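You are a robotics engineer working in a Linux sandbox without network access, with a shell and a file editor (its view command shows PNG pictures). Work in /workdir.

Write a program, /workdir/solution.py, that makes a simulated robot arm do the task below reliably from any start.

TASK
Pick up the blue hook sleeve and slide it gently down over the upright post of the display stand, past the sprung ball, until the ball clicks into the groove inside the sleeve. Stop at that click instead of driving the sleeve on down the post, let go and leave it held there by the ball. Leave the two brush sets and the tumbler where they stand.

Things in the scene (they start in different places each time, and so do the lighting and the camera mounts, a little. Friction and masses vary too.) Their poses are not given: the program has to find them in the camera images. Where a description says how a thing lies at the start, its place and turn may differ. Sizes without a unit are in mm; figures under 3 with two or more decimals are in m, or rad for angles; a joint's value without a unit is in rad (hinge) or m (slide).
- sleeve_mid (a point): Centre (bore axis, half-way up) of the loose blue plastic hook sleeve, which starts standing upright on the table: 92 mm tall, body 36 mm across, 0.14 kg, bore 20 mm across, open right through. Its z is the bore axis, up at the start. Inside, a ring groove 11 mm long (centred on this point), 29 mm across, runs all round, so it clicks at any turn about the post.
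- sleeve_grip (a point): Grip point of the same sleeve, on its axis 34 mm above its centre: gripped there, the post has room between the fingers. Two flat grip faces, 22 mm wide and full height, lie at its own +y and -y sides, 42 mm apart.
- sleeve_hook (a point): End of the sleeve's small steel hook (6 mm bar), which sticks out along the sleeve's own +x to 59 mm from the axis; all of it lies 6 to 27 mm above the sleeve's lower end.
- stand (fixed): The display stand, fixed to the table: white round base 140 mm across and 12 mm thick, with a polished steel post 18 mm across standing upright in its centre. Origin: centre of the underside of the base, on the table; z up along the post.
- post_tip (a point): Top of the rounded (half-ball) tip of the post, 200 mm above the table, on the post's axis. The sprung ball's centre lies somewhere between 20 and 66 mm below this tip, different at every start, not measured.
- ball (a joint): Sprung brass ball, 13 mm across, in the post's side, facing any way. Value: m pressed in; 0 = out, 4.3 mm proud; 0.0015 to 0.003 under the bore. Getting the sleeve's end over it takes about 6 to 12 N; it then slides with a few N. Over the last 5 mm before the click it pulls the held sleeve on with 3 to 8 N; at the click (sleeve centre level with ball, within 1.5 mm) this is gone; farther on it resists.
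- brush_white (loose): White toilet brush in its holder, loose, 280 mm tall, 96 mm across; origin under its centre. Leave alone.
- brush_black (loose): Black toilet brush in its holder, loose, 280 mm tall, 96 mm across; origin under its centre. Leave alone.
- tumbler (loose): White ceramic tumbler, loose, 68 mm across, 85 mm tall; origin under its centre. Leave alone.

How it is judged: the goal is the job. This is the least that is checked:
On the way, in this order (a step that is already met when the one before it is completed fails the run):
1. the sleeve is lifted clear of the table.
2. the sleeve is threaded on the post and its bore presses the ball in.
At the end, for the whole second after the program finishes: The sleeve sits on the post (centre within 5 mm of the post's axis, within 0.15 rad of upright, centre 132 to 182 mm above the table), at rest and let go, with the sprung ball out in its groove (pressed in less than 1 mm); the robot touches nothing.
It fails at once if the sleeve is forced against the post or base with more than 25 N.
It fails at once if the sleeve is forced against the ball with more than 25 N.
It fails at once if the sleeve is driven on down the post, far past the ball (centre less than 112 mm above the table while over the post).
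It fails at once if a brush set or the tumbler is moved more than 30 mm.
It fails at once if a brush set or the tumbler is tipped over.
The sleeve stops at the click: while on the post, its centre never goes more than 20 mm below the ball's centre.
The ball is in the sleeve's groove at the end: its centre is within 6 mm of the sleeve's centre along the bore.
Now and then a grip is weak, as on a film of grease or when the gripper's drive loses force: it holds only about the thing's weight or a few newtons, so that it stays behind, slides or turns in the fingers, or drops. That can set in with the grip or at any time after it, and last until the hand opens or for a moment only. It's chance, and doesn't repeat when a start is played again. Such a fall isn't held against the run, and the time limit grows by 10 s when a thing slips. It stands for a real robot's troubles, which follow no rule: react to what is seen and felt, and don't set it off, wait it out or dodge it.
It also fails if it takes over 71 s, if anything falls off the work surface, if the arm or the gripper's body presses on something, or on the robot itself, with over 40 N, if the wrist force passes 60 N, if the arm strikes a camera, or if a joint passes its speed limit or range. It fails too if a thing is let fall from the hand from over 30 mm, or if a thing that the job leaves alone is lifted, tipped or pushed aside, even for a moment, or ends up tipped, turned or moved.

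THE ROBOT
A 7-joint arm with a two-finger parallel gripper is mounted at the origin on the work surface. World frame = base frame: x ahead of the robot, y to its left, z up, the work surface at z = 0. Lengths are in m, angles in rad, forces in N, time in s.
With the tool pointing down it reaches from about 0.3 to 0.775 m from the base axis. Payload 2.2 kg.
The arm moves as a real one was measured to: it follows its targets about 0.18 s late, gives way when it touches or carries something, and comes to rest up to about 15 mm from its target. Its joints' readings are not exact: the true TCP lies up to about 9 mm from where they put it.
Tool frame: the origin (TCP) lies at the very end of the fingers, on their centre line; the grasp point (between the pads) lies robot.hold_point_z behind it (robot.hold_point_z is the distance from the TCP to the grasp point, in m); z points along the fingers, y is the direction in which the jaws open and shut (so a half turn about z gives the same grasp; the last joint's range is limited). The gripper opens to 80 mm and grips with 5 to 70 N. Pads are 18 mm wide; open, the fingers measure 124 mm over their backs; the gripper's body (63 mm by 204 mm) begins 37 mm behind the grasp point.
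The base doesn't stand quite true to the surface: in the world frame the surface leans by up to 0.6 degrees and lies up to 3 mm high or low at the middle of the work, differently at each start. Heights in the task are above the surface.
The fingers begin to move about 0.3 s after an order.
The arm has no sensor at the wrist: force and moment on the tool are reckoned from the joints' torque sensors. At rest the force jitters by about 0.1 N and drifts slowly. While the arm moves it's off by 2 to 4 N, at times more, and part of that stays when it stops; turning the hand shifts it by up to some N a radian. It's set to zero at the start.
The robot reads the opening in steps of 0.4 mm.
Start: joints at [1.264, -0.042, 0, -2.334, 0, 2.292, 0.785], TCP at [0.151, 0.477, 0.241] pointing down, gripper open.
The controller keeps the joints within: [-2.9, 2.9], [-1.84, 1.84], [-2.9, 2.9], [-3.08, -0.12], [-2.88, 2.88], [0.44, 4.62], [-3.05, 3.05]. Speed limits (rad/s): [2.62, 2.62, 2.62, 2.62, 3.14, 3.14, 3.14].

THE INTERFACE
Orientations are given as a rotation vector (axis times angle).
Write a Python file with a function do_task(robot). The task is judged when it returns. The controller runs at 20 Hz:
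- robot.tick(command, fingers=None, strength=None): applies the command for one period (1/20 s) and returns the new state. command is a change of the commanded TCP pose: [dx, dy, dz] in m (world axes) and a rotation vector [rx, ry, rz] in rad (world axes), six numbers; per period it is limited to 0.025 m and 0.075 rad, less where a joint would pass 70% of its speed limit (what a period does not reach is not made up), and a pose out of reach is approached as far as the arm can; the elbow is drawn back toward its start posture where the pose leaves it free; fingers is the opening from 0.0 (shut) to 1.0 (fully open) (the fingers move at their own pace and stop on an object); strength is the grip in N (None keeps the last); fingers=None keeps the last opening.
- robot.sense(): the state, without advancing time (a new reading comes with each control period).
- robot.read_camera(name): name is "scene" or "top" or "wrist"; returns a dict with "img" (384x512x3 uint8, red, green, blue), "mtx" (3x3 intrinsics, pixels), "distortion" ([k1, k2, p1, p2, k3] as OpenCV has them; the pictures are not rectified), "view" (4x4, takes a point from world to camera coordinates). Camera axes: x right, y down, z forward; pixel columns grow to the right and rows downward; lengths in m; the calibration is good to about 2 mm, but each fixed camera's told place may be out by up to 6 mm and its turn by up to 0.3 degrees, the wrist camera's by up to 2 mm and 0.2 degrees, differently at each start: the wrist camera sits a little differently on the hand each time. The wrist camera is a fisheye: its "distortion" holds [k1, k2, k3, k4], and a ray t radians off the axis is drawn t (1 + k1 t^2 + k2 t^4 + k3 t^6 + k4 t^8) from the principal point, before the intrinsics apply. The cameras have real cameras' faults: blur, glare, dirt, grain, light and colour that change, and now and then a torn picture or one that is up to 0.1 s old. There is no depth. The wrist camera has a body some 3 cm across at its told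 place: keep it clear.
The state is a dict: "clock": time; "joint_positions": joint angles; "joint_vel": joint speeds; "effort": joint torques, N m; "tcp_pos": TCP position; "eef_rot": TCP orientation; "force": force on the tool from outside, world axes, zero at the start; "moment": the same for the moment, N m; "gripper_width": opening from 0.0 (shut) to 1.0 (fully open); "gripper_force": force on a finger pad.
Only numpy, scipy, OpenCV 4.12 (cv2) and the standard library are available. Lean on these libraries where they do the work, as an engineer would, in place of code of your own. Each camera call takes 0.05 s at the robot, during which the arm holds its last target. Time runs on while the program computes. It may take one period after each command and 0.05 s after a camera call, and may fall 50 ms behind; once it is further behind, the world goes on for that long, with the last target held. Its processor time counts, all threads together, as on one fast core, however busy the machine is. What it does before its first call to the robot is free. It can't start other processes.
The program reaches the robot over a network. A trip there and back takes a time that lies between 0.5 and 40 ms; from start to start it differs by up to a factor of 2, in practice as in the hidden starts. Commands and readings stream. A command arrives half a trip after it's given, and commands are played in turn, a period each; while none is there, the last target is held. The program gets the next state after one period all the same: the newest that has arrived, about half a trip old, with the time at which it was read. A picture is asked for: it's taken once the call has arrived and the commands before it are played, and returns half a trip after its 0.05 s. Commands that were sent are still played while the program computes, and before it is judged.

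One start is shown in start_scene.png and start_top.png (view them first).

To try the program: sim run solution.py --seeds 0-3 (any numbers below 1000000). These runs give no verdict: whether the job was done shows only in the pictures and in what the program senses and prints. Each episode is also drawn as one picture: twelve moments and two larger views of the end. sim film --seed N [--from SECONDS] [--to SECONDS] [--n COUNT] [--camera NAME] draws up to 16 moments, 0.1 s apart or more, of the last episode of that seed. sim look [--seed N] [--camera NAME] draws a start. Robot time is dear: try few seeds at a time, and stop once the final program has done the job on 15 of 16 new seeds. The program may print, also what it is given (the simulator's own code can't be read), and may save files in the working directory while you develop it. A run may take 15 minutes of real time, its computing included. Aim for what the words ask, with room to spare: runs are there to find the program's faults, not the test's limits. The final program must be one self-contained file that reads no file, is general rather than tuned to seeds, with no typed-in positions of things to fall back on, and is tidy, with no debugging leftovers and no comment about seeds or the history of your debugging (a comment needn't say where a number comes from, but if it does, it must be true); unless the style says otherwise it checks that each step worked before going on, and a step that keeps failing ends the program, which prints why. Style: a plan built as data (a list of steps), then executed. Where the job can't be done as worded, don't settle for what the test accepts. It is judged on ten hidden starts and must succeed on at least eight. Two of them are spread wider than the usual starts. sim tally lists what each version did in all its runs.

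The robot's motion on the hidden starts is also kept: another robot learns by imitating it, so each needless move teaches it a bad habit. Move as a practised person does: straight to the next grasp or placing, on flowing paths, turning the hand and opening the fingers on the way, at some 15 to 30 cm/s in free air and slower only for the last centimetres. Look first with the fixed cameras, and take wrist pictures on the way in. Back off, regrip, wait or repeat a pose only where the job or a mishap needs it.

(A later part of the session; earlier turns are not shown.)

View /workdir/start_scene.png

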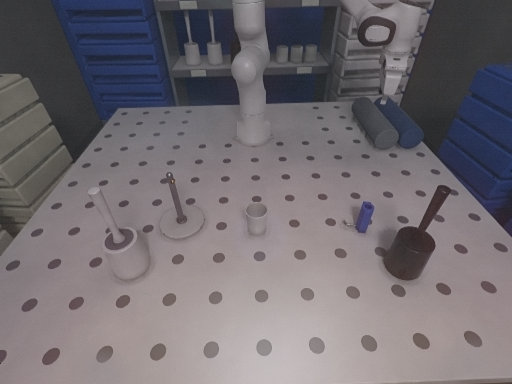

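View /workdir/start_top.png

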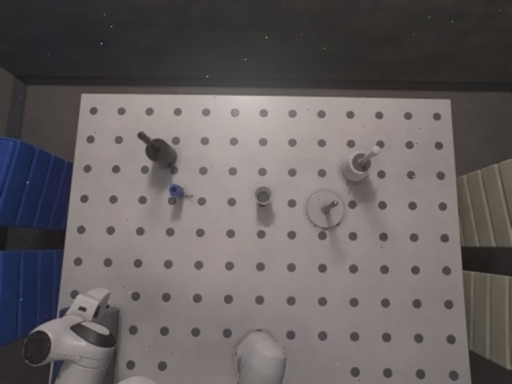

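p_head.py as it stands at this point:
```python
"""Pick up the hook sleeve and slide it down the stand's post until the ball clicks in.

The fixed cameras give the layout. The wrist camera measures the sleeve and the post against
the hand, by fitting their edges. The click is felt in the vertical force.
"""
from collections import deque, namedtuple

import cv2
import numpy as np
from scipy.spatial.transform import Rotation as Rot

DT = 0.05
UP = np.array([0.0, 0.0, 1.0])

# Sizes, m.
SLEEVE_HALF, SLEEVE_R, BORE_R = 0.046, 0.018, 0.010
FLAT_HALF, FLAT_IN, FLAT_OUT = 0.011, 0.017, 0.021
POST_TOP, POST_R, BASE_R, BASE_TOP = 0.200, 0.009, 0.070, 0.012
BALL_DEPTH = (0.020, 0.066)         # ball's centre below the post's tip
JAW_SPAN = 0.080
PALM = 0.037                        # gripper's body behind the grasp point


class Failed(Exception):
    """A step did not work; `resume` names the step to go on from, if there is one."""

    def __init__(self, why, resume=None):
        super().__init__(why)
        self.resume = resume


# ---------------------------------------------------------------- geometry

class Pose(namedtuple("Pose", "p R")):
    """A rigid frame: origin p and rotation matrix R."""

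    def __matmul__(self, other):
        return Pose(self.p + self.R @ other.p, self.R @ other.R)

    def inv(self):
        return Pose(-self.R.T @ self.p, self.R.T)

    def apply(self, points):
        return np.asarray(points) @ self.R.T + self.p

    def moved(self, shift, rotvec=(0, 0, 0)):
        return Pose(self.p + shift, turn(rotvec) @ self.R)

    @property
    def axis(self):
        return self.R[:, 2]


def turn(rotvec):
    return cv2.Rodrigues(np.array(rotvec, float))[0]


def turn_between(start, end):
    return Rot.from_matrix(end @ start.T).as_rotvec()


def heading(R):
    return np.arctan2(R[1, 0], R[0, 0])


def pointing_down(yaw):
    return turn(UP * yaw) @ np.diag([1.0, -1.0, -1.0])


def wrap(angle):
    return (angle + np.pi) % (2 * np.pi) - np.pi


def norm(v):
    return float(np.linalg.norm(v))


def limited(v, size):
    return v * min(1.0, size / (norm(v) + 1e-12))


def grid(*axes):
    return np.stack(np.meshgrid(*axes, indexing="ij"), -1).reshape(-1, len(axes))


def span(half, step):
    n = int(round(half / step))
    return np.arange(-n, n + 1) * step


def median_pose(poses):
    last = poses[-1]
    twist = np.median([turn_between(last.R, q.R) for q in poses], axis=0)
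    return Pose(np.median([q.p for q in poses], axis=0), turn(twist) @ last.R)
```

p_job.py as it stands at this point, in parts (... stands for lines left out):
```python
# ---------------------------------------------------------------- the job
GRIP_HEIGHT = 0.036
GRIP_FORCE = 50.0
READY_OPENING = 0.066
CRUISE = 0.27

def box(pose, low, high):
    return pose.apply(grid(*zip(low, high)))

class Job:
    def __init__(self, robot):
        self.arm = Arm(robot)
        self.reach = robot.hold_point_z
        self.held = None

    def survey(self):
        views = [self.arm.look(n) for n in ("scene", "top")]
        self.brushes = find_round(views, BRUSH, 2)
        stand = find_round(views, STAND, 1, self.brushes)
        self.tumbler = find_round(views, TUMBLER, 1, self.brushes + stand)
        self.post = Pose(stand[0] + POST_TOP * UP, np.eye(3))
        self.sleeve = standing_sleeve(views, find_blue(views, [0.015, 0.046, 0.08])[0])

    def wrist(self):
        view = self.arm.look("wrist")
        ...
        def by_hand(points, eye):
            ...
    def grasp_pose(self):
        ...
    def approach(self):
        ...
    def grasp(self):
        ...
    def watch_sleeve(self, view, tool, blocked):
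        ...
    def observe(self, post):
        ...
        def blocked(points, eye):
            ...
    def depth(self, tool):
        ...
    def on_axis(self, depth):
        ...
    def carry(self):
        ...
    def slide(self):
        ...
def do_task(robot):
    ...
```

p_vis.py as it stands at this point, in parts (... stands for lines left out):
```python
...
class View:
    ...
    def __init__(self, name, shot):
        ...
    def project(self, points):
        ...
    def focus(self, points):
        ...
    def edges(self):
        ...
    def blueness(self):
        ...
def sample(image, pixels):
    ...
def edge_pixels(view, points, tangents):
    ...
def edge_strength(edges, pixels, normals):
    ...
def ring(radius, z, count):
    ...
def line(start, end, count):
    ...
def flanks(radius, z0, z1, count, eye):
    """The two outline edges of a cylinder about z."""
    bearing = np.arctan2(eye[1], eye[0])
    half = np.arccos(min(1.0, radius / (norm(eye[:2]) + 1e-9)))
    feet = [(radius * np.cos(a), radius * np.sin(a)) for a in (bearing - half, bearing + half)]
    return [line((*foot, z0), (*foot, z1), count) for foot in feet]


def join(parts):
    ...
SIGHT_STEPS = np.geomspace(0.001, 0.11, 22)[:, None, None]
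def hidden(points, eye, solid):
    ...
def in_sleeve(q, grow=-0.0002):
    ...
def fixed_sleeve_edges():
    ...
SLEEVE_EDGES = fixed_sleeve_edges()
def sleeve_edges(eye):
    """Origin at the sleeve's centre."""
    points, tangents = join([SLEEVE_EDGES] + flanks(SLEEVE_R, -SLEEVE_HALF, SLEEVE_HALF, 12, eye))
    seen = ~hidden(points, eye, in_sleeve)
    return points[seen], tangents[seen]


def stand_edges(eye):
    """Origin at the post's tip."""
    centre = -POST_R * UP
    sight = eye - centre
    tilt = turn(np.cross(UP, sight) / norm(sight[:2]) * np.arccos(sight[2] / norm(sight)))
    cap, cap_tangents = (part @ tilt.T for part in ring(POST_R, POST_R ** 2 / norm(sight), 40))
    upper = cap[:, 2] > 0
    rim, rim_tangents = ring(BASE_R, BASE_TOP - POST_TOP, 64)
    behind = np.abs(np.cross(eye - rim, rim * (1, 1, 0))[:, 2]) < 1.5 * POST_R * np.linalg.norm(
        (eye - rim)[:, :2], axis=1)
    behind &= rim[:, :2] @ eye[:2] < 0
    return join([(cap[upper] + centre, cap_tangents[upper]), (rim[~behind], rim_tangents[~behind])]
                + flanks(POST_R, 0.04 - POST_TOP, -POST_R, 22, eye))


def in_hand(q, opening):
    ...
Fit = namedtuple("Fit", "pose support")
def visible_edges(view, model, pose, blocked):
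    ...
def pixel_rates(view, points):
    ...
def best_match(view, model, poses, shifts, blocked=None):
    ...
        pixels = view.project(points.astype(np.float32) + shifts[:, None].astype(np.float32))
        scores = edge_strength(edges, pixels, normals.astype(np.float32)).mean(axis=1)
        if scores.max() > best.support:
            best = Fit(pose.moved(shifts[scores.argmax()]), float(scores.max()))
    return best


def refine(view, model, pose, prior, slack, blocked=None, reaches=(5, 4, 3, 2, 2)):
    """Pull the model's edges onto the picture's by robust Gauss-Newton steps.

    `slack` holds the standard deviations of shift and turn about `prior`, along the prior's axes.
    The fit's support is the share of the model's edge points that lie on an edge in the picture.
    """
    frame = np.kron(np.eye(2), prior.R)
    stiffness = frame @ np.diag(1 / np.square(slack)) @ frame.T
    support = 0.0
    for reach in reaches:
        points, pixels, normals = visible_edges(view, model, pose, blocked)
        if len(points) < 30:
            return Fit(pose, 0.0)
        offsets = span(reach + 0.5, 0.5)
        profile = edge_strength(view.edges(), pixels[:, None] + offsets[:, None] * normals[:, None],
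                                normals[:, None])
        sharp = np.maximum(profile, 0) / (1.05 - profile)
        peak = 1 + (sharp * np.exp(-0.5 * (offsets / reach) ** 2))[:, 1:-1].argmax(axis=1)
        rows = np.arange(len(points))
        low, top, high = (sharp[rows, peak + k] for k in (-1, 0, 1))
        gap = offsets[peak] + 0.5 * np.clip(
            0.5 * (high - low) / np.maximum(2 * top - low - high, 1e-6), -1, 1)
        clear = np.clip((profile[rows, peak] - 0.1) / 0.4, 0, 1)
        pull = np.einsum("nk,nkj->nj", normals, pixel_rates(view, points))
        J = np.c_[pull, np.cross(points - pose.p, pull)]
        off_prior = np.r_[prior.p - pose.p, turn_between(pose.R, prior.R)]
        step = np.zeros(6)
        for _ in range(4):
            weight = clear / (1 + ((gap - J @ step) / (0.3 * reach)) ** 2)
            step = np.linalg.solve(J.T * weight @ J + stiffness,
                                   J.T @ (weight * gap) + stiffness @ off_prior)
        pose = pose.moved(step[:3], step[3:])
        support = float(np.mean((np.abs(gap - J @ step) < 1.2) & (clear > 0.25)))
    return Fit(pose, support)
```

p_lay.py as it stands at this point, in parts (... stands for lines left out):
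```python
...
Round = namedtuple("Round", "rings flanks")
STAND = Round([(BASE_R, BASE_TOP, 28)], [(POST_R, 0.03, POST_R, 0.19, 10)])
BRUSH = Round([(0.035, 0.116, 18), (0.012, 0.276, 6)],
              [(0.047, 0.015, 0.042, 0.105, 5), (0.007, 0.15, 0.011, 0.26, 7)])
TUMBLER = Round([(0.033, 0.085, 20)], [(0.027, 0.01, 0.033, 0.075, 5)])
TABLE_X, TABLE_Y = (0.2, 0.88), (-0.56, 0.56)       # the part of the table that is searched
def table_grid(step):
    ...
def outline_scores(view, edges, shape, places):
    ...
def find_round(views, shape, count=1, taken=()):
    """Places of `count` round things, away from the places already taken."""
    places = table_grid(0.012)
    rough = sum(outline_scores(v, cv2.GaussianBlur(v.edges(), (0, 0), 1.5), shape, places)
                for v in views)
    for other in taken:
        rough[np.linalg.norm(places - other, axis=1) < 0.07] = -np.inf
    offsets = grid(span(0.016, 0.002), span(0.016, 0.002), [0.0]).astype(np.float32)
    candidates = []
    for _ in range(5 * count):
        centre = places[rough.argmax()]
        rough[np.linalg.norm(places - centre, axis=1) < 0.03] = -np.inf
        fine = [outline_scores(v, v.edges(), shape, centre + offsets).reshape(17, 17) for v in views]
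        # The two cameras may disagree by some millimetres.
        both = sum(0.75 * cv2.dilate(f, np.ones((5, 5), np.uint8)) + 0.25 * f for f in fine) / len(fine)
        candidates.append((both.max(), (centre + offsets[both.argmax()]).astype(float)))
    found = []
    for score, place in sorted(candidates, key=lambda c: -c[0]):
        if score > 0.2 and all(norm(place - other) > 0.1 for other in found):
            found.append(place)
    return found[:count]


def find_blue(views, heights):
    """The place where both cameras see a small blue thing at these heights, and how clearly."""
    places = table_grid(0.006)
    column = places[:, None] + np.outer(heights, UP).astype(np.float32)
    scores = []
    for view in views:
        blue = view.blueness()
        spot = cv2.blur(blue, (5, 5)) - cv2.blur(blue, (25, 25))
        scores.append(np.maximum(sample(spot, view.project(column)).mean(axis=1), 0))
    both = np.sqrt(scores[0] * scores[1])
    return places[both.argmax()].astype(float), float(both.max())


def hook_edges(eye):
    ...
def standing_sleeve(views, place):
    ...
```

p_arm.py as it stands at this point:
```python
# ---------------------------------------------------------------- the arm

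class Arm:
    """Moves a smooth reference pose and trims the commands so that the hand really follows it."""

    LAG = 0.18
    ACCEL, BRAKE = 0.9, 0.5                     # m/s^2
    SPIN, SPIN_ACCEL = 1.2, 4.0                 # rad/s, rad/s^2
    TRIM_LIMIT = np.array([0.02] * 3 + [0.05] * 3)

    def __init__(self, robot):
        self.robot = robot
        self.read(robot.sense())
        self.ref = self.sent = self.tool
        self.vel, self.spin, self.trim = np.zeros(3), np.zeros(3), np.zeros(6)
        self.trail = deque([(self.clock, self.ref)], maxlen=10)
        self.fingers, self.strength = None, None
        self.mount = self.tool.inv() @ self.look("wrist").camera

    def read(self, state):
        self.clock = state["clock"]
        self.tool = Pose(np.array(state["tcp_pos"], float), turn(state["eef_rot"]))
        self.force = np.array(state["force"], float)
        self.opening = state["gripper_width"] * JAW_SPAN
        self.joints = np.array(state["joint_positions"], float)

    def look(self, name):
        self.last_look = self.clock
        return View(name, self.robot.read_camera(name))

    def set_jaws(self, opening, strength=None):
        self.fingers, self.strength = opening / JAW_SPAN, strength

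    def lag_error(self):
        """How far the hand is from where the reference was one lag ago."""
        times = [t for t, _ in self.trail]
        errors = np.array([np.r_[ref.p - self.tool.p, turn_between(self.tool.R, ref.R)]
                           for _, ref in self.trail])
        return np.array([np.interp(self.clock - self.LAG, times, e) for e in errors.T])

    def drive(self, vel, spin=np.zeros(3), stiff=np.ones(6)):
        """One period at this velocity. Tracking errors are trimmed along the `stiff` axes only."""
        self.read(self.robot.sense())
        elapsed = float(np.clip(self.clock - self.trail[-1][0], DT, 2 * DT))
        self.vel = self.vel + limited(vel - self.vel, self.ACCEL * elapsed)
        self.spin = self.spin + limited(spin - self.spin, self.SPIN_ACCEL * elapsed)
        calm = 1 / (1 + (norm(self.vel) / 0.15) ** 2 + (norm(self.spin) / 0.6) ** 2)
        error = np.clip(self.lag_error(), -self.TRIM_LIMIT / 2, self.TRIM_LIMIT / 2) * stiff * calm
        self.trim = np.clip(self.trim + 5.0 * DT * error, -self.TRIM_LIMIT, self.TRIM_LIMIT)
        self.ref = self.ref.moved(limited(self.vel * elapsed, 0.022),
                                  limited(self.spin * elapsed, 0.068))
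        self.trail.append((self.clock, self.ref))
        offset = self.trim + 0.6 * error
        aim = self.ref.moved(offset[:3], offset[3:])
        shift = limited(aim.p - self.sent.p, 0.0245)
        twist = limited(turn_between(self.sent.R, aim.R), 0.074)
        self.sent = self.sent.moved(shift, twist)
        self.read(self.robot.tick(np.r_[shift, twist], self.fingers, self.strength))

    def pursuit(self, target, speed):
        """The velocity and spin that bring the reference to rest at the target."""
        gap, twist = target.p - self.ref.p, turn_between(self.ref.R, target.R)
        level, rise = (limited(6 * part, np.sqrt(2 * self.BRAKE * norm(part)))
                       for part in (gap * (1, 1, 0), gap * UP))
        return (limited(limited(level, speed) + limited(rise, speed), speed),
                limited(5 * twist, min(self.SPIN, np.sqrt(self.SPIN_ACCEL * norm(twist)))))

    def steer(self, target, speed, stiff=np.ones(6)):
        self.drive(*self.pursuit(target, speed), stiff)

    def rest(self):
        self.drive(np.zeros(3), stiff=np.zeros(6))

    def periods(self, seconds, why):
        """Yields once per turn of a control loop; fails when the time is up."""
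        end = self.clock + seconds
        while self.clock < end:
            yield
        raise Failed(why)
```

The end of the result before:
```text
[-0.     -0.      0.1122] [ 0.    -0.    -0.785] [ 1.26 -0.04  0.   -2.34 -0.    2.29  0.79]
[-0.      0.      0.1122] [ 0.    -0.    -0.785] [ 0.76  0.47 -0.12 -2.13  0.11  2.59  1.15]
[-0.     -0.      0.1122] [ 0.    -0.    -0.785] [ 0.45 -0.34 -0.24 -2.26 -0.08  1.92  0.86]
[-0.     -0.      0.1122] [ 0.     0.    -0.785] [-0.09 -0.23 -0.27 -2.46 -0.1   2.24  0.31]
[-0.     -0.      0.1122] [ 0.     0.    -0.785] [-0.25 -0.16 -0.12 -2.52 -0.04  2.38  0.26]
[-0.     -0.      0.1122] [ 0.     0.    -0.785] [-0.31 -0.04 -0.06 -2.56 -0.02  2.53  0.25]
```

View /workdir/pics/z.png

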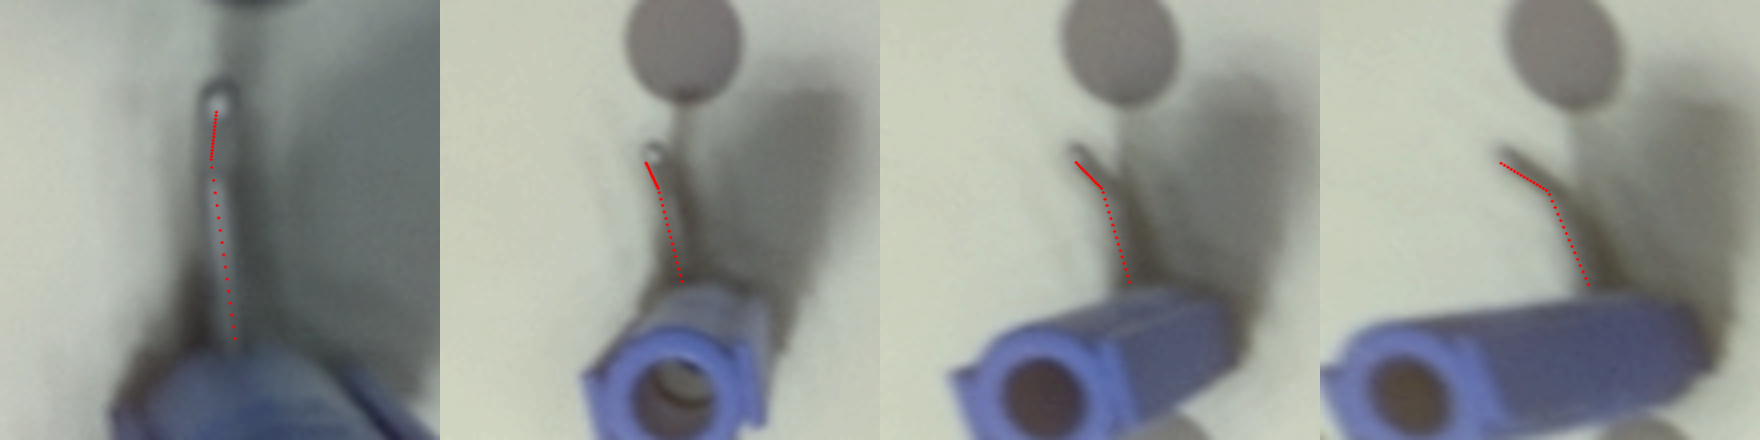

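```bash
cd /workdir; python3 - <<'E'
s=open('p_head.py').read()
s=s.replace('''    """A step did not work; `resume` names the step to go on from, if there is one."""

    def __init__(self, why, resume=None):
        super().__init__(why)
        self.resume = resume
''','''    """A step did not work. `remedy` names an entry of REMEDIES; without one the program ends."""

    def __init__(self, why, remedy=None):
        super().__init__(why)
        self.remedy = remedy
''')
s=s.replace("from collections import deque","from collections import Counter, deque")
a=s.index('def median_pose')
s=s[:a]+'''def box(pose, low, high):
    return pose.apply(grid(*zip(low, high)))


def between(start, end, share):
    return start.moved(share * (end.p - start.p), share * turn_between(start.R, end.R))


def onto(a, b):
    """The smallest rotation that takes unit vector a onto unit vector b."""
    return Rot.align_vectors([b], [a])[0].as_matrix()


'''
s=s.replace("def heading(R):","def bearing(v):\n    return np.arctan2(v[1], v[0])\n\n\ndef heading(R):").replace("return np.arctan2(R[1, 0], R[0, 0])","return bearing(R[:, 0])")
s=s.replace("JAW_SPAN =","CLICK_TRAVEL = 0.0517               # from the sleeve's end meeting the ball to the click\nJAW_SPAN =")
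open('p_head.py','w').write(s)

s=open('p_vis.py').read()
s=s.replace('''    bearing = np.arctan2(eye[1], eye[0])
''','').replace("for a in (bearing - half, bearing + half)]","for a in bearing(eye) + np.array([-half, half])]")
s=s.replace('''def stand_edges(eye):''','''HOOK = np.array([(0.020, 0, -0.037), (0.047, 0, -0.037), (0.056, 0, -0.022)])


def hook_edges(eye, radius=0.003):
    """Both sides of the hook's bar, in the sleeve's frame."""
    parts = []
    for start, end, count in ((HOOK[0], HOOK[1], 14), (HOOK[1], HOOK[2], 6)):
        side = np.cross(end - start, eye - start)
        side *= radius / norm(side)
        parts += [line(start + s, end + s, count) for s in (side, -side)]
    points, tangents = join(parts)
    seen = ~hidden(points, eye, in_sleeve)
    return points[seen], tangents[seen]


def stand_edges(eye):''')
s=s.replace('''    sight = eye - centre
    tilt = turn(np.cross(UP, sight) / norm(sight[:2]) * np.arccos(sight[2] / norm(sight)))
''','''    sight = eye - centre
    tilt = onto(UP, sight / norm(sight))
''')
s=s.replace('''def refine(''','''def hook_score(view, pose, shifts):
    """How well the picture shows the hook of a sleeve at this pose, at the best of the shifts."""
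    points, tangents = hook_edges(pose.inv().apply(view.camera.p), max(
        0.003, 1.1 * norm(pose.p - view.camera.p) / view.K[0, 0]))
    if not len(points):
        return 0.0
    pixels, normals = edge_pixels(view, pose.apply(points) + shifts[:, None], tangents @ pose.R.T)
    return float(edge_strength(view.edges(), pixels, normals).sum(axis=1).max()) / 40


def refine(''')
open('p_vis.py','w').write(s)

s=open('p_lay.py').read()
a=s.index('def find_blue')
s=s[:a]+'''def blue_scores(views, places, heights):
    """Per camera, how clearly a small blue thing shows at these heights over each place."""
    column = places[:, None] + np.outer(heights, UP).astype(np.float32)
    scores = []
    for view in views:
        blue = view.blueness()
        spot = cv2.blur(blue, (5, 5)) - cv2.blur(blue, (25, 25))
        scores.append(np.maximum(sample(spot, view.project(column)).mean(axis=1), 0))
    return np.array(scores)


def find_standing(views):
    """A first guess of the upright sleeve's pose, its turn taken from the hook; or None."""
    places = table_grid(0.006)
    both = np.sqrt(blue_scores(views, places, [0.015, 0.046, 0.08]).prod(axis=0))
    if both.max() < 0.05:
        return None
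    middle = places[both.argmax()] + SLEEVE_HALF * UP
    near = middle + level_shifts(0.02, 0.002)
    turns = [turn(UP * yaw) for yaw in np.arange(36) * np.pi / 18]
    scores = np.zeros(len(turns))
    for view in views:
        blue = sample(cv2.blur(view.blueness(), (7, 7)),
                      view.project(near[:, None] + np.outer(span(0.04, 0.02), UP))).mean(axis=1)
        weight = np.maximum(blue - (0.7 * blue.max() + 0.3 * blue.min()), 0) + 1e-9
        centre = weight @ near / weight.sum()
        scores += [hook_score(view, Pose(centre, R), level_shifts(0.002, 0.002)) for R in turns]
    return Pose(middle, turns[scores.argmax()])


'''
s=s.replace("grid(span(0.016, 0.002), span(0.016, 0.002), [0.0])","level_shifts(0.016, 0.002)")
open('p_lay.py','w').write(s)
s=open('p_head.py').read()
s=s.replace("def box(","def level_shifts(half, step):\n    return grid(span(half, step), span(half, step), [0.0])\n\n\ndef box(")
open('p_head.py','w').write(s)
E
cat > p_arm.py <<'E'
# ---------------------------------------------------------------- the arm

# Modified Denavit-Hartenberg rows (a, d, alpha in quarter turns), the last one out to the TCP.
LINKS = [(0, 0.333, 0), (0, 0, -1), (0, 0.316, 1), (0.0825, 0, 1), (-0.0825, 0.384, -1), (0, 0, 1),
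         (0.088, 0.2192, 1)]
JOINT_LOW = np.array([-2.9, -1.84, -2.9, -3.08, -2.88, 0.44, -3.05])
JOINT_HIGH = np.array([2.9, 1.84, 2.9, -0.12, 2.88, 4.62, 3.05])
HAND_TWIST = np.pi / 4


def link_frames(joints):
    frames = [Pose(np.zeros(3), np.eye(3))]
    for (a, d, alpha), angle in zip(LINKS, joints - np.r_[np.zeros(6), HAND_TWIST]):
        R = turn([alpha * np.pi / 2, 0, 0])
        frames.append(frames[-1] @ Pose(np.array([a, 0, 0]) + d * R[:, 2], R @ turn(UP * angle)))
    return frames[1:]


def follow(joints, target, posture):
    """The joints with which the arm would reach a nearby pose, or None if it would be at a limit."""
    for _ in range(3):
        frames = link_frames(joints)
        tool = frames[-1]
        axes, origins = np.array([f.axis for f in frames]), np.array([f.p for f in frames])
        J = np.vstack([np.cross(axes, tool.p - origins).T, axes.T])
        error = np.r_[target.p - tool.p, turn_between(tool.R, target.R)]
        drawn = 0.1 * (posture - joints)
        joints = joints + drawn + np.linalg.lstsq(J, error - J @ drawn, rcond=None)[0]
    free = np.minimum(joints - JOINT_LOW, JOINT_HIGH - joints).min() > 0.15 and joints[3] < -0.7
    return joints if free and norm(error) < 0.01 else None


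class Arm:
    """Moves a smooth reference pose and trims the commands so that the hand really follows it."""

    LAG = 0.18
    ACCEL, BRAKE = 0.8, 0.35                    # m/s^2
    SPIN, SPIN_ACCEL = 1.1, 3.0                 # rad/s, rad/s^2
    FINE = np.array([0.001] * 3 + [0.005] * 3)  # errors this small are mostly joint friction
    ALL, LEVEL, NONE = np.ones(6), np.array([1, 1, 0, 1, 1, 1]), np.zeros(6)

    def __init__(self, robot):
        self.robot = robot
        self.read(robot.sense())
        self.posture = self.joints
        self.ref = self.tool
        self.vel, self.spin, self.usual_force = np.zeros(3), np.zeros(3), self.force
        self.trail = deque([(self.clock, self.ref, 0.0)], maxlen=8)
        self.fingers, self.strength = None, None
        self.mount = self.tool.inv() @ self.look("wrist").camera

    def read(self, state):
        self.clock = state["clock"]
        self.tool = Pose(np.array(state["tcp_pos"], float), turn(state["eef_rot"]))
        self.force = np.array(state["force"], float)
        self.opening = state["gripper_width"] * JAW_SPAN
        self.joints = np.array(state["joint_positions"], float)

    def look(self, name):
        self.last_look = self.clock
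        return View(name, self.robot.read_camera(name))

    def set_jaws(self, opening, strength=None):
        self.fingers, self.strength = opening / JAW_SPAN, strength

    def trim(self):
        """The correction, per period, that works off the error against the lagging reference."""
        times, refs, haste = zip(*self.trail)
        errors = np.array([np.r_[ref.p - self.tool.p, turn_between(self.tool.R, ref.R)] for ref in refs])
        error = np.array([np.interp(self.clock - self.LAG, times, e) for e in errors.T])
        rate = 2.2 * np.clip(error, -8 * self.FINE, 8 * self.FINE) + 2.5 * np.clip(error, -self.FINE, self.FINE)
        return DT * rate / (1 + max(haste))

    def drive(self, vel, spin=np.zeros(3), trimmed=ALL):
        """One period at this velocity, with errors worked off along the `trimmed` axes."""
        self.read(self.robot.sense())
        elapsed = float(np.clip(self.clock - self.trail[-1][0], DT, 2 * DT))
        self.vel = self.vel + limited(vel - self.vel, self.ACCEL * elapsed)
        self.spin = self.spin + limited(spin - self.spin, self.SPIN_ACCEL * elapsed)
        shift, twist = limited(self.vel * elapsed, 0.023), limited(self.spin * elapsed, 0.068)
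        command = np.r_[shift, twist] + self.trim() * trimmed
        self.ref = self.ref.moved(shift, twist)
        self.trail.append((self.clock, self.ref, (norm(self.vel) / 0.15) ** 2 + (norm(self.spin) / 0.6) ** 2))
        self.read(self.robot.tick(command, self.fingers, self.strength))
        self.usual_force = self.usual_force + 0.04 * (self.force - self.usual_force)

    def pursuit(self, target, speed):
        """The velocity and spin that bring the reference to rest at the target."""
        gap, twist = target.p - self.ref.p, turn_between(self.ref.R, target.R)
        level, rise = (limited(4.5 * part, min(speed, np.sqrt(2 * self.BRAKE * norm(part))))
                       for part in (gap * (1, 1, 0), gap * UP))
        return (limited(level + rise, speed),
                limited(4.5 * twist, min(self.SPIN, np.sqrt(self.SPIN_ACCEL * norm(twist)))))

    def steer(self, target, speed, trimmed=ALL):
        """One period toward the target, through what should be free air."""
        self.drive(*self.pursuit(target, speed), trimmed)
        self.check_free()

    def glide(self, target, speed, within=0.01, check=lambda: None):
        """Go straight to the target, turning in step, until the reference is `within` of it."""
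        for _ in self.periods(12, "the hand did not get where it was sent"):
            gap, twist = target.p - self.ref.p, turn_between(self.ref.R, target.R)
            if norm(gap) + 0.1 * norm(twist) < within:
                return
            vel, spin = self.pursuit(target, speed)
            time = max(norm(gap) / (norm(vel) + 1e-9), norm(twist) / (norm(spin) + 1e-9))
            self.drive(gap / time, twist / time)
            self.check_free()
            check()

    def check_free(self):
        if norm(self.force - self.usual_force) > 18:
            raise Failed("the hand ran into something", "bumped")

    def stay(self, seconds):
        for _ in range(round(seconds / DT)):
            self.drive(np.zeros(3), trimmed=self.NONE)

    def periods(self, seconds, why, remedy=None):
        """Yields once per turn of a control loop; fails when the time is up."""
        end = self.clock + seconds
        while self.clock < end:
            yield
        raise Failed(why, remedy)


E
cat > p_job.py <<'E'
# ---------------------------------------------------------------- the job

GRIP_HEIGHT = 0.036     # above the sleeve's centre; leaves the palm room over the post's tip
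GRIP_FORCE = 50.0
READY_OPENING = 0.066
CRUISE = 0.26
LOOK_HEIGHT = 0.31      # the fingers pass over everything
SURE = 0.55             # support from which a fit is believed

# The hand as balls (x, y, z, radius) in the tool frame: fingers, body, camera, wrist.
FINGER_BALLS = np.array([(0, s * y, z, 0.011) for s in (-1, 1)
                         for y, z in ((0.037, -0.008), (0.044, -0.032))])
BODY_BALLS = np.array([(0, y, z, 0.034) for y in span(0.072, 0.024) for z in (-0.076, -0.1)]
                      + [(0.069, -0.025, -0.092, 0.022), (0, 0, -0.15, 0.05), (0, 0, -0.21, 0.06)])
SLEEVE_BALLS = np.array([(0, 0, z, 0.024) for z in span(0.03, 0.03)] + [(0.045, 0, -0.03, 0.016)])


class Job:
    """What is known about the scene, and the steps that act on it."""

    def __init__(self, robot):
        self.arm = Arm(robot)
        self.tip_length = robot.hold_point_z
        self.obstacles = None       # upright cylinders (x, y, radius, top)
        self.post = None            # frame at the post's tip
        self.sleeve = None          # the sleeve's last pose when not in the hand
        self.held = None            # the sleeve's pose in the tool frame
        self.grasp_R = None         # the hand's orientation for the next grasp
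        self.post_yaw = None        # the hand's heading over the post
        self.post_fixes = 0
        self.free_force = None      # force reading with the sleeve hanging free over the post
        self.ball_met = None        # depth at which the sleeve's end met the ball

    # ---- geometry

    def room(self, pose, balls):
        """The least distance between the balls, given in this frame, and the obstacles."""
        centres, (x, y, radius, top) = pose.apply(balls[:, :3]).T[..., None], self.obstacles.T
        beside = np.hypot(centres[0] - x, centres[1] - y) - radius
        return (np.hypot(np.maximum(beside, 0), np.maximum(centres[2] - top, 0)) - balls[:, 3:]).min()

    def hand_room(self, tool):
        over_table = (tool.apply(BODY_BALLS[:, :3])[:, 2] - BODY_BALLS[:, 3]).min()
        return min(self.room(tool, FINGER_BALLS), self.room(tool, BODY_BALLS), over_table)

    def passable(self, route, margin, held=None):
        """Whether the arm can glide through these poses without meeting a thing or a joint limit."""
        poses = [between(a, b, share) for a, b in zip([self.arm.ref] + route, route)
                 for share in np.linspace(0.1, 1, 10)]
        if any(self.hand_room(pose) < margin for pose in reversed(poses)):
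            return False
        if held and any(self.room(pose @ held, SLEEVE_BALLS) < margin for pose in poses[10:]):
            return False
        joints = self.arm.joints
        for pose in poses:
            joints = follow(joints, pose, self.arm.posture)
            if joints is None:
                return False
        return True

    def yaw_cost(self, yaw, place):
        """Favours a short turn that keeps the last joint in range and the hand clear of things."""
        ref = self.arm.ref
        swing = wrap(yaw - heading(ref.R))
        last_joint = self.arm.joints[6] + wrap(bearing(place) - bearing(self.arm.tool.p)) - (
            swing + wrap(heading(ref.R) - heading(self.arm.tool.R)))
        return abs(swing) + 30 * max(0, abs(last_joint) - 2.5)

    def choose_grasp(self):
        """Grip the standing sleeve by its flats, or by its round sides if a thing is in the way."""
        def cost(quarters):
            yaw = heading(self.sleeve.R) + quarters * np.pi / 2
            room = self.hand_room(self.grasp_pose(pointing_down(yaw)))
            return self.yaw_cost(yaw, self.sleeve.p) + 4 * (quarters % 2) + 1000 * max(0, 0.01 - room)
        self.grasp_R = pointing_down(heading(self.sleeve.R) + min(range(4), key=cost) * np.pi / 2)

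    def grasp_pose(self, R):
        height = GRIP_HEIGHT if self.upright() else 0.026
        return Pose(self.sleeve.p + height * self.sleeve.axis + self.tip_length * R[:, 2], R)

    def upright(self):
        return self.sleeve.axis[2] > 0.9

    def grip_height(self):
        return self.held.inv().apply(-self.tip_length * UP)[2]

    def depth(self, tool):
        """How far the held sleeve's lower end is below the post's tip."""
        return self.post.p[2] - (tool @ self.held).apply(-SLEEVE_HALF * UP)[2]

    def over_post(self, depth):
        """The hand's pose that holds the sleeve in line with the post, at this depth."""
        R = pointing_down(self.post_yaw)
        R = onto(R @ self.held.axis, self.post.axis) @ R
        return Pose(self.post.p - depth * UP - R @ self.held.apply(-SLEEVE_HALF * UP), R)

    # ---- seeing with the wrist camera

    def wrist_view(self):
        """A wrist picture, the hand's pose in it, and a test for what the hand hides."""
        view = self.arm.look("wrist")
        tool = view.camera @ self.arm.mount.inv()
        local, opening = tool.inv(), self.arm.opening

        def behind_hand(points, eye):
            return hidden(local.apply(points), local.apply(eye), lambda q: in_hand(q, opening))
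        return view, tool, behind_hand

    def look_due(self, interval):
        return self.arm.clock - self.arm.last_look > interval

    def sight_sleeve(self, wide):
        """Update the pose of the sleeve on the table; returns whether it was seen."""
        view, _, blocked = self.wrist_view()
        view.focus(box(self.sleeve, (-0.05, -0.05, -0.06), (0.05, 0.05, 0.06)))
        guesses = [self.sleeve]
        if wide and self.upright():
            guesses = [self.sleeve.moved(0, UP * yaw) for yaw in np.arange(-5, 5) * np.pi / 10]
        shifts = level_shifts(0.024, 0.002) if wide else level_shifts(0.0075, 0.0015)
        start = best_match(view, sleeve_edges, guesses, shifts, blocked).pose
        if self.upright():
            prior, slack = Pose(start.p, turn(UP * heading(start.R))), [0.008] * 3 + [0.012, 0.012, 0.3]
        else:
            prior, slack = start, [0.006] * 3 + [0.05, 0.05, 0.2]
        fit = refine(view, sleeve_edges, start, prior, slack, blocked)
        LOG('sleeve', self.arm.clock, fit)
        if fit.support > SURE:
            self.sleeve = fit.pose
        return fit.support > SURE

    def fit_in_jaws(self, view, tool, blocked, guess):
        """Fit the sleeve near the guess; between the jaws it can slide lengthwise and swing."""
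        shifts = grid(span(0.003, 0.0015), span(0.0015, 0.0015), span(0.014, 0.001)) @ guess.R.T
        pivot = tool.apply(-self.tip_length * UP)
        swung = [Pose(pivot + turn(w) @ (guess.p + lift * guess.axis - pivot), turn(w) @ guess.R)
                 for lift in span(0.02, 0.02) for w in np.outer(span(0.36, 0.12), tool.R[:, 1])]
        for guesses in ([guess], swung):
            start = best_match(view, sleeve_edges, guesses, shifts, blocked).pose
            fit = refine(view, sleeve_edges, start, start, [0.005] * 3 + [0.04, 0.04, 0.08], blocked)
            if fit.support > SURE + 0.1:
                break
        return fit

    def sight_held(self, with_post=False):
        """Update the sleeve's pose in the hand, and the post's; returns how far the sleeve slid up."""
        view, tool, behind_hand = self.wrist_view()
        corners = [box(tool @ self.held, (-0.035, -0.035, -0.07), (0.035, 0.035, 0.06))]
        if with_post:
            corners += [box(self.post, (-0.09, -0.09, -0.2), (0.09, 0.09, -0.18)),
                        box(self.post, (-0.035,) * 3, (0.035,) * 3)]
        view.focus(np.vstack(corners))
        fit = self.fit_in_jaws(view, tool, behind_hand, tool @ self.held)
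        LOG('held', self.arm.clock, Fit(tool.inv() @ fit.pose, fit.support))
        slid = 0.0
        if fit.support > SURE:
            seen = tool.inv() @ fit.pose
            change = self.held.inv().apply(seen.p)
            if norm(change) > 0.002:
                self.held, slid = seen, change[2]
            else:
                self.held = between(self.held, seen, 0.4)
        if with_post:
            self.fit_post(view, tool, behind_hand)
        return slid

    def fit_post(self, view, tool, behind_hand):
        local = (tool @ self.held).inv()
        levels = np.linspace(-SLEEVE_HALF - 0.002, SLEEVE_HALF, 8)[:, None, None]

        def blocked(points, eye):
            q, e = local.apply(points), local.apply(eye)
            crossings = e + (q - e) * (levels - e[2]) / (q[:, 2:] - e[2])
            behind_sleeve = (in_sleeve(crossings, 0.003) & (q[:, 2] < levels[..., 0])).any(axis=0)
            return behind_sleeve | behind_hand(points, eye)

        if self.post_fixes < 2:
            shifts, lean = grid(span(0.024, 0.002), span(0.024, 0.002), span(0.008, 0.008)), 0.012
        else:
            shifts, lean = level_shifts(0.003, 0.0015), 0.003
        start = best_match(view, stand_edges, [self.post], shifts, blocked).pose
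        fit = refine(view, stand_edges, start, start, [0.008, 0.008, 0.005, lean, lean, 0.01], blocked)
        LOG('post', self.arm.clock, fit, self.depth(tool))
        if fit.support > SURE:
            agrees = self.post_fixes and norm((fit.pose.p - self.post.p)[:2]) < 0.006
            self.post, self.post_fixes = fit.pose, self.post_fixes + 1 if agrees else 1

    def check_grip(self, remedy="dropped"):
        if self.arm.opening < 0.03:
            raise Failed("the sleeve slipped out of the fingers", remedy)

    # ---- the steps of the plan

    def survey(self):
        views = [self.arm.look(name) for name in ("scene", "top")]
        brushes = find_round(views, BRUSH, 2)
        stands = find_round(views, STAND, 1, brushes)
        tumblers = find_round(views, TUMBLER, 1, brushes + stands)
        self.sleeve = find_standing(views)
        if not stands or self.sleeve is None:
            raise Failed("the fixed cameras do not show the stand and the sleeve", "start again")
        self.post = Pose(stands[0] + POST_TOP * UP, np.eye(3))
        self.obstacles = np.array(
            [(*p[:2], *size) for places, sizes in (
                (brushes, [(0.048, 0.12), (0.014, 0.28)]), (tumblers, [(0.034, 0.085)]),
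                (stands, [(0.012, POST_TOP), (BASE_R, BASE_TOP)])) for p in places for size in sizes])
        LOG('survey', self.arm.clock, self.sleeve, self.obstacles.round(3).tolist())

    def reach(self):
        """Come down a funnel onto the grasp, measuring the sleeve on the way."""
        arm, fixes, misses = self.arm, 0, 0
        arm.set_jaws(READY_OPENING)
        if self.upright():
            self.choose_grasp()
        for _ in arm.periods(12, "the hand did not settle at the sleeve", "dropped"):
            goal = self.grasp_pose(self.grasp_R)
            *across, along = goal.inv().apply(arm.ref.p)
            off = norm(across) + 0.06 * norm(turn_between(arm.ref.R, goal.R))
            height = np.interp(off, [0.003, 0.012, 0.05, 0.12], [0, 0.05, 0.13, 0.19])
            height = max(height, (0.13, 0.06, 0)[min(fixes, 2)])
            speed = np.interp(norm(goal.p - arm.ref.p), [0.01, 0.06, 0.16], [0.06, 0.14, CRUISE])
            arm.steer(goal.moved(-height * goal.axis), speed)
            if fixes >= 2 and norm(arm.tool.p - goal.p) < 0.004:
                return
            clear = norm(arm.tool.p - goal.p) > 0.03
            if norm(across) < 0.05 and along > -0.22 and clear and self.look_due(0.28):
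                if self.sight_sleeve(wide=not fixes or misses > 0):
                    fixes, misses = fixes + 1, 0
                    if self.upright():
                        self.choose_grasp()
                else:
                    misses += 1
                if misses >= 5 and fixes < 2:
                    raise Failed("the wrist camera does not find the sleeve there", "dropped")

    def grip(self, remedy="missed"):
        arm, goal = self.arm, self.grasp_pose(self.grasp_R)
        arm.set_jaws(0, GRIP_FORCE)
        openings = deque(maxlen=3)
        for _ in arm.periods(2, "the fingers did not close", remedy):
            arm.steer(goal, 0.05, arm.ALL if arm.opening > 0.048 else arm.NONE)
            openings.append(arm.opening)
            if max(openings) < 0.049 and len(openings) == 3 and np.ptp(openings) < 0.0005:
                break
        self.check_grip(remedy)
        self.held = arm.tool.inv() @ self.sleeve
        self.held = self.held.moved((0, -self.held.p[1], 0))
        LOG('grasp', arm.clock, arm.opening, self.held)

    def lift(self):
        """Straight up, until the hook is about to clear the tumbler."""
        arm, start = self.arm, self.arm.ref
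        arm.last_look = arm.clock
        for _ in arm.periods(4, "the hand did not rise"):
            arm.steer(start.moved(0.3 * UP), 0.2)
            self.check_grip("missed")
            if self.look_due(0.4):
                self.sight_held()
            if arm.ref.p[2] - start.p[2] > 0.075:
                return

    def carry(self):
        """In an arc to above the post, then down toward it, measuring both on the way."""
        arm = self.arm
        self.post_fixes, self.free_force, self.ball_met = 0, None, None
        lowest = np.r_[self.post.p[:2], POST_TOP - BALL_DEPTH[1] + GRIP_HEIGHT - self.tip_length]
        others = np.hypot(*(self.obstacles[:, :2] - lowest[:2]).T) > 0.05
        everything, self.obstacles = self.obstacles, self.obstacles[others]
        self.post_yaw = min(heading(arm.ref.R) + span(np.pi, np.pi / 12), key=lambda yaw: (
            self.yaw_cost(yaw, lowest)
            + 100 * max(0, 0.04 - self.hand_room(Pose(lowest, pointing_down(yaw))))))
        self.obstacles = everything
        for _ in arm.periods(12, "the wrist camera does not find the post", "look again"):
            side, gap = norm((self.over_post(0).p - arm.ref.p)[:2]), -self.depth(arm.ref)
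            height = np.interp(side, [0.003, 0.015, 0.05], [0.0, 0.06, 0.1])
            target = self.over_post(-max(height, (0.1, 0.085, 0)[min(self.post_fixes, 2)]))
            if gap < 0.01 and side < 0.17:
                target = Pose(np.r_[arm.ref.p[:2], target.p[2]], target.R)
            arm.steer(target, np.interp(side + abs(gap), [0.02, 0.06, 0.16], [0.035, 0.09, CRUISE]))
            self.check_grip("missed" if arm.tool.p[2] < 0.14 else "dropped")
            if self.post_fixes >= 2 and side < 0.003 and gap < 0.02:
                return
            near = side < 0.045 and gap > 0
            if self.look_due(0.3 if near else 0.7):
                self.sight_held(with_post=near)

    def slide(self):
        """Down the post. The sleeve stalls twice: when its end meets the ball, and at the click."""
        arm = self.arm
        free, recent = deque(maxlen=6), deque(maxlen=4)
        speed, last_stall = 0.0, self.ball_met
        for _ in arm.periods(20, "the sleeve did not get to the click"):
            depth = self.depth(arm.tool)
            self.check_grip("regrip" if depth > 0 else "dropped")
            if depth < -0.002 or self.free_force is None:
                free.append(arm.force[2])
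                self.free_force = np.mean(free)
            push = arm.force[2] - self.free_force
            recent.append((arm.clock, depth, push))
            LOG('slide', arm.clock, depth, np.r_[arm.force[:2] - arm.usual_force[:2], push])
            time, moved, harder = np.subtract(recent[-1], recent[0])
            stalled = len(recent) == 4 and moved < 0.3 * speed * time and harder > 0.5 and depth > 0.011
            click_from = 0.064 if self.ball_met is None else self.ball_met + CLICK_TRAVEL - 0.005
            too_deep = SLEEVE_HALF + BALL_DEPTH[1] + 0.008 if last_stall is None else (
                last_stall + CLICK_TRAVEL + 0.008)
            at_ball = stalled and self.ball_met is None and push > 3.5
            at_click = stalled and depth > click_from
            if at_click:
                arm.vel = np.zeros(3)
            if at_ball or at_click or depth > too_deep or self.look_due(0.45):
                slid = self.sight_held(with_post=depth < -0.006)
                depth = self.depth(arm.tool)
                if abs(slid) > 0:
                    recent.clear()
                if (at_click or slid > 0.003) and depth > click_from:
                    LOG('click', arm.clock, depth, self.ball_met, push)
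                    return
                if at_ball:
                    self.ball_met = depth
                    LOG('ball', arm.clock, depth)
                if depth > too_deep:
                    raise Failed("no click was felt where the groove should be")
            if stalled and push > 3.5:
                last_stall = depth
            if push > (7 if depth < 0.009 else 17):
                raise Failed("the sleeve is stuck on the post", "back off" if depth < 0.025 else "regrip")
            tip_above = -np.inf if self.ball_met is None else self.ball_met + CLICK_TRAVEL - SLEEVE_HALF
            if depth > 0.025 and self.grip_height() < max(0.026, tip_above - PALM + 0.002):
                raise Failed("the sleeve slid up in the fingers", "regrip")
            speed = min(np.interp(push, [6, 14], [0.025, 0.008]),
                        np.interp(click_from - depth, [0.004, 0.014], [0.01, 0.025])
                        if self.ball_met else np.inf)
            vel, spin = arm.pursuit(self.over_post(self.depth(arm.ref)), 0.02)
            if depth < 0.003:
                arm.drive(vel - speed * UP, spin, arm.LEVEL)
            else:
                arm.drive(-speed * UP, trimmed=arm.NONE)

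    def let_go(self, opening=READY_OPENING):
        """Take the load off the sleeve while the fingers open."""
        arm = self.arm
        arm.set_jaws(opening)
        for _ in arm.periods(2, "the fingers did not open"):
            if arm.opening > opening - 0.01:
                return
            push = arm.force[2] - self.free_force
            arm.drive(np.clip(0.004 * (push - 1.5), 0, 0.04) * UP, trimmed=arm.NONE)

    def release(self):
        arm = self.arm
        self.sleeve = arm.tool @ self.held
        self.let_go()
        arm.glide(arm.ref.moved(0.07 * UP), 0.15, within=0.003)

    def confirm(self):
        """The sleeve must hang where it clicked."""
        clicked = self.sleeve
        if not any(self.sight_sleeve(wide=False) for _ in range(3)):
            raise Failed("the sleeve is not seen where it clicked")
        sunk = clicked.p[2] - self.sleeve.p[2]
        if abs(sunk) > 0.006:
            raise Failed(f"the sleeve moved {1000 * sunk:.0f} mm down after it was let go")
        print(f"Done: the sleeve hangs on the ball, its centre "
              f"{1000 * (self.post.p[2] - self.sleeve.p[2]):.0f} mm below the post's tip.")

    # ---- the steps that mend a mishap

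    def back_off(self):
        arm = self.arm
        arm.usual_force = arm.force
        arm.glide(arm.ref.moved((self.depth(arm.ref) + 0.04) * UP), 0.08, check=self.check_grip)

    def step_aside(self):
        """Give the wrist camera another view of the post."""
        arm = self.arm
        arm.glide(arm.ref.moved(0.02 * UP, 0.4 * UP * np.sign(arm.joints[6])), 0.1, check=self.check_grip)

    def regrip(self):
        """Leave the sleeve resting on the post and take it again at its grip point."""
        arm = self.arm
        self.sleeve, fell = arm.tool @ self.held, arm.opening < 0.03
        self.let_go()
        self.grasp_R = pointing_down(self.post_yaw)
        for _ in range(3):
            arm.stay(0.15)
            view, tool, blocked = self.wrist_view()
            drops = [0.0]
            if fell:
                drops = np.arange(0, self.sleeve.p[2] - 0.125, 0.025)
            fit = max((self.fit_in_jaws(view, tool, blocked, self.sleeve.moved(-drop * UP))
                       for drop in drops), key=lambda f: f.support)
            LOG('regrip', arm.clock, fit)
            if fit.support > SURE:
                break
        else:
            raise Failed("the sleeve is no longer on the post", "dropped")
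        self.sleeve = fit.pose
        self.grasp_R = onto(-self.grasp_R[:, 2], self.sleeve.axis) @ self.grasp_R
        arm.glide(self.grasp_pose(self.grasp_R), 0.08, within=0.002)
        self.grip("regrip")
        self.sight_held()
        upright = self.over_post(self.depth(arm.ref))
        for _ in arm.periods(2, "the sleeve would not come upright", "regrip"):
            if norm(upright.p - arm.ref.p) < 0.001:
                return
            arm.steer(upright, 0.04, arm.NONE)

    def open_and_rise(self, height):
        arm = self.arm
        arm.set_jaws(READY_OPENING)
        arm.usual_force = arm.force
        arm.stay(0.6)
        arm.glide(arm.ref.moved(max(0, height - arm.ref.p[2]) * UP), 0.2)

    def clear_sleeve(self):
        self.open_and_rise(0.14)

    def search_table(self):
        """Find the lost sleeve with the fixed cameras, then from above with the wrist camera."""
        arm = self.arm
        self.open_and_rise(LOOK_HEIGHT)
        places = grid(np.arange(0.24, 0.86, 0.007), np.arange(-0.6, 0.6, 0.007), [0.0]).astype(np.float32)
        places = places[(np.hypot(places[:, 0], places[:, 1]) < 0.86)]
        before = None
        for _ in arm.periods(4, "the sleeve is nowhere to be seen at rest on the table", "dropped"):
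            scores = blue_scores([arm.look(name) for name in ("scene", "top")], places, [0.015, 0.03])
            either = scores[0] + 0.5 * scores[1] + np.sqrt(scores.prod(axis=0))
            place = places[either.argmax()].astype(float)
            LOG('blue', arm.clock, place, float(either.max()))
            if either.max() > 0.08 and before is not None and norm(place - before) < 0.03:
                break
            before = place
            arm.stay(0.1)
        over = limited(place, 0.68)
        yaw = bearing(place) + np.clip(wrap(heading(arm.ref.R) - bearing(place)), -0.6, 1.6)
        arm.glide(Pose(over + LOOK_HEIGHT * UP, pointing_down(yaw)), CRUISE, within=0.003)
        arm.stay(0.2)
        view, _, blocked = self.wrist_view()
        fit = find_resting(view, place, blocked)
        LOG('found', arm.clock, fit)
        if fit.support < SURE - 0.1:
            raise Failed("the wrist camera does not make out the sleeve", "dropped")
        self.sleeve = fit.pose
        if not self.upright():
            raise Failed("the sleeve lies on its side", "stand it up")

    def lean_over(self):
        """Lean the hand over the lying sleeve's upper end, so that it can be turned upright."""
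        level = np.r_[self.sleeve.axis[:2], 0] / norm(self.sleeve.axis[:2])
        for margin in (0.012, 0.004):
            for lean, flip in ((0.75, 1), (0.6, 1), (0.6, -1), (0.45, 1), (0.45, -1), (0.3, 1), (0.3, -1)):
                R = turn(lean * np.cross(UP, level)) @ pointing_down(bearing(-flip * level))
                goal = self.grasp_pose(R)
                hover = goal.moved(-0.13 * goal.axis)
                high = Pose(np.r_[hover.p[:2], LOOK_HEIGHT], R)
                half_way = Pose(self.arm.ref.p, pointing_down(bearing(self.sleeve.p) + HAND_TWIST))
                for route in ([hover], [high, hover], [half_way, high, hover]):
                    if self.passable(route + [goal], margin):
                        self.grasp_R = R
                        for pose in route:
                            self.arm.glide(pose, CRUISE, within=0.02)
                        return
        raise Failed("the sleeve lies where the hand cannot take it")

    def stand_up(self):
        """Turn the sleeve upright and set it down on a free spot nearby."""
        arm = self.arm
        spots = [p for p in table_grid(0.04).astype(float) if 0.4 < norm(p) < 0.62 and p[0] > 0.3
                 and np.hypot(*(self.obstacles[:, :2] - p[:2]).T).min() > 0.16]
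        spots = sorted(spots, key=lambda p: norm(p - arm.ref.p))[:24:3]
        righted = onto(arm.ref.R @ self.held.axis, UP) @ arm.ref.R
        options = sorted(((spot, yaw, height) for spot in spots for yaw in span(2.4, 0.6)
                          for height in (0.15, 0.33)),
                         key=lambda o: norm(o[0] - arm.ref.p) + 0.1 * abs(o[1]) + o[2])
        for spot, yaw, height in options:
            R = turn(UP * yaw) @ righted
            goal = Pose(spot + SLEEVE_HALF * UP - R @ self.held.p, R)
            route = [Pose(np.r_[pose.p[:2], height], pose.R) for pose in (arm.ref, goal)]
            if self.passable(route + [goal], 0.004, self.held):
                break
        else:
            raise Failed("there is no free way to stand the sleeve up")
        for pose in route:
            arm.glide(pose, 0.2, within=0.03, check=self.check_grip)
        self.sight_held()
        R = onto(R @ self.held.axis, UP) @ R
        goal = Pose(spot + SLEEVE_HALF * UP - R @ self.held.p, R)
        arm.glide(goal.moved(0.02 * UP), 0.15, within=0.003, check=self.check_grip)
        arm.stay(0.2)
        self.free_force = arm.force[2]
        for _ in arm.periods(2.5, "the sleeve did not meet the table", "dropped"):
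            if arm.force[2] - self.free_force > 4:
                break
            arm.drive(-0.02 * UP, trimmed=arm.LEVEL)
        stood = arm.tool @ self.held
        self.sleeve = Pose(stood.p, turn(UP * heading(stood.R)))
        self.let_go()
        arm.glide(arm.ref.moved(-0.06 * arm.ref.axis + 0.05 * UP), 0.15, within=0.02)


# ---------------------------------------------------------------- the plan

Step = namedtuple("Step", "name action")

SEAT = [Step("slide down to the click", Job.slide),
        Step("let go", Job.release),
        Step("check that it hangs", Job.confirm)]
DELIVER = [Step("carry to the post", Job.carry)] + SEAT
FETCH = [Step("reach for the sleeve", Job.reach),
         Step("grip", Job.grip),
         Step("lift", Job.lift)] + DELIVER
PLAN = [Step("look at the table", Job.survey)] + FETCH

# What takes the place of the rest of the plan after a step has failed.
REMEDIES = {
    "start again": PLAN,
    "missed": [Step("open and clear the sleeve", Job.clear_sleeve)] + FETCH,
    "dropped": [Step("search the table", Job.search_table)] + FETCH,
    "stand it up": [Step("lean over the sleeve", Job.lean_over),
                    Step("reach for the lying sleeve", Job.reach),
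                    Step("grip the lying sleeve", lambda job: job.grip("dropped")),
                    Step("stand it up", Job.stand_up)] + FETCH,
    "look again": [Step("change the view", Job.step_aside)] + DELIVER,
    "back off": [Step("back off the post", Job.back_off)] + DELIVER,
    "regrip": [Step("regrip on the post", Job.regrip)] + SEAT,
}
TRIES = 4


def do_task(robot):
    cv2.setNumThreads(1)
    job, steps, failures = Job(robot), deque(PLAN), Counter()
    while steps:
        step = steps.popleft()
        try:
            step.action(job)
        except Failed as failure:
            failures[step.name] += 1
            print(f"{job.arm.clock:.1f} s, '{step.name}': {failure}.")
            if failure.remedy not in REMEDIES or failures[step.name] >= TRIES:
                print("Stopping: this cannot be mended.")
                return
            steps = deque(REMEDIES[failure.remedy])
E
cat >> p_lay.py <<'E'
def find_resting(view, place, blocked):
    """Fit the sleeve, standing or lying, to the blue patch that a wrist picture shows near the place."""
    level = place + 0.02 * UP + level_shifts(0.12, 0.002)
    blue = sample(view.blueness(), view.project(level.reshape(121, 121, 3)))
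    blue -= np.median(blue[blue != 0])
    _, labels, stats, _ = cv2.connectedComponentsWithStats(
        (blue > 0.35 * cv2.blur(blue, (7, 7)).max()).astype(np.uint8))
    if len(stats) < 2:
        return Fit(None, 0.0)
    patch = level[labels.ravel() == 1 + stats[1:, cv2.CC_STAT_AREA].argmax()]
    centre = patch.mean(axis=0)
    length = np.linalg.svd(patch - centre, full_matrices=False)[2][0]
    view.focus(box(Pose(centre, np.eye(3)), (-0.1, -0.1, -0.02), (0.1, 0.1, 0.07)))
    sight = view.camera.p - centre
    middle = centre + sight * (SLEEVE_HALF - centre[2]) / sight[2]
    standing = [Pose(middle, turn(UP * yaw)) for yaw in np.arange(10) * np.pi / 10]
    lying = [Pose(centre, turn(UP * yaw) @ onto(UP, length) @ turn(UP * roll))
             for yaw in span(0.12, 0.12) for roll in np.arange(8) * np.pi / 8]
    fits = []
    for guesses, slack in ((standing, [0.008] * 3 + [0.012, 0.012, 0.3]), (lying, [0.006] * 3 + [0.08, 0.08, 0.3])):
        start = best_match(view, sleeve_edges, guesses, level_shifts(0.014, 0.002), blocked).pose
        fits.append(refine(view, sleeve_edges, start, start, slack, blocked))
    pose, support = max(fits, key=lambda fit: fit.support)
    if pose.axis[2] < 0.9:
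        # Only the hook tells the two ends apart.
        ends = [Pose(pose.p, pose.R @ turn([flip, 0, 0]) @ turn(UP * roll))
                for flip in (0, np.pi) for roll in (0, np.pi)]
        pose = max(ends, key=lambda end: max(
            hook_score(view, end.moved(0, roll * end.axis), level_shifts(0.002, 0.001))
            for roll in span(0.6, 0.2)))
    return Fit(pose, support)


E
cat > mk.sh <<'E'
cat p_head.py p_vis.py p_lay.py p_arm.py p_job.py > full.py
grep -v "^ *LOG(" full.py > solution.py
cat full.py wrap.py > dev.py
E
sh mk.sh; python3 -c "import solution"; sim run dev.py --seeds 0-3
```

```text
seed 0: ran (15.03 s, 0.14 s of it while the program computed)
  peaks (forces smoothed over 0.04 s; joint_speed as a share of its limit): {'wrist_N': 4.94, 'joint_speed': 0.51}
  printed:
    Done: the sleeve hangs on the ball, its centre 14 mm below the post's tip.
    data/r_8dcb4aa3.pkl end 13.7333
seed 1: ran (15.72 s, 0.12 s of it while the program computed)
  peaks (forces smoothed over 0.04 s; joint_speed as a share of its limit): {'wrist_N': 6.06, 'joint_speed': 0.52}
  printed:
    Done: the sleeve hangs on the ball, its centre 38 mm below the post's tip.
    data/r_732176de.pkl end 14.425
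seed 2: ran (16.89 s, 0.15 s of it while the program computed)
  peaks (forces smoothed over 0.04 s; joint_speed as a share of its limit): {'wrist_N': 8.5, 'joint_speed': 0.26}
  printed:
    Done: the sleeve hangs on the ball, its centre 57 mm below the post's tip.
    data/r_610ec3c0.pkl end 15.5917
seed 3: ran (15.55 s, 0.06 s of it while the program computed)
  peaks (forces smoothed over 0.04 s; joint_speed as a share of its limit): {'wrist_N': 6.66, 'joint_speed': 0.21}
  printed:
    Done: the sleeve hangs on the ball, its centre 41 mm below the post's tip.
    data/r_0f5ceda8.pkl end 14.25
seed 0 drawn, picture: /workdir/pics/film_18_0.png
seed 1 drawn, picture: /workdir/pics/film_18_1.png
seed 2 drawn, picture: /workdir/pics/film_18_2.png
seed 3 drawn, picture: /workdir/pics/film_18_3.png
4 run
```

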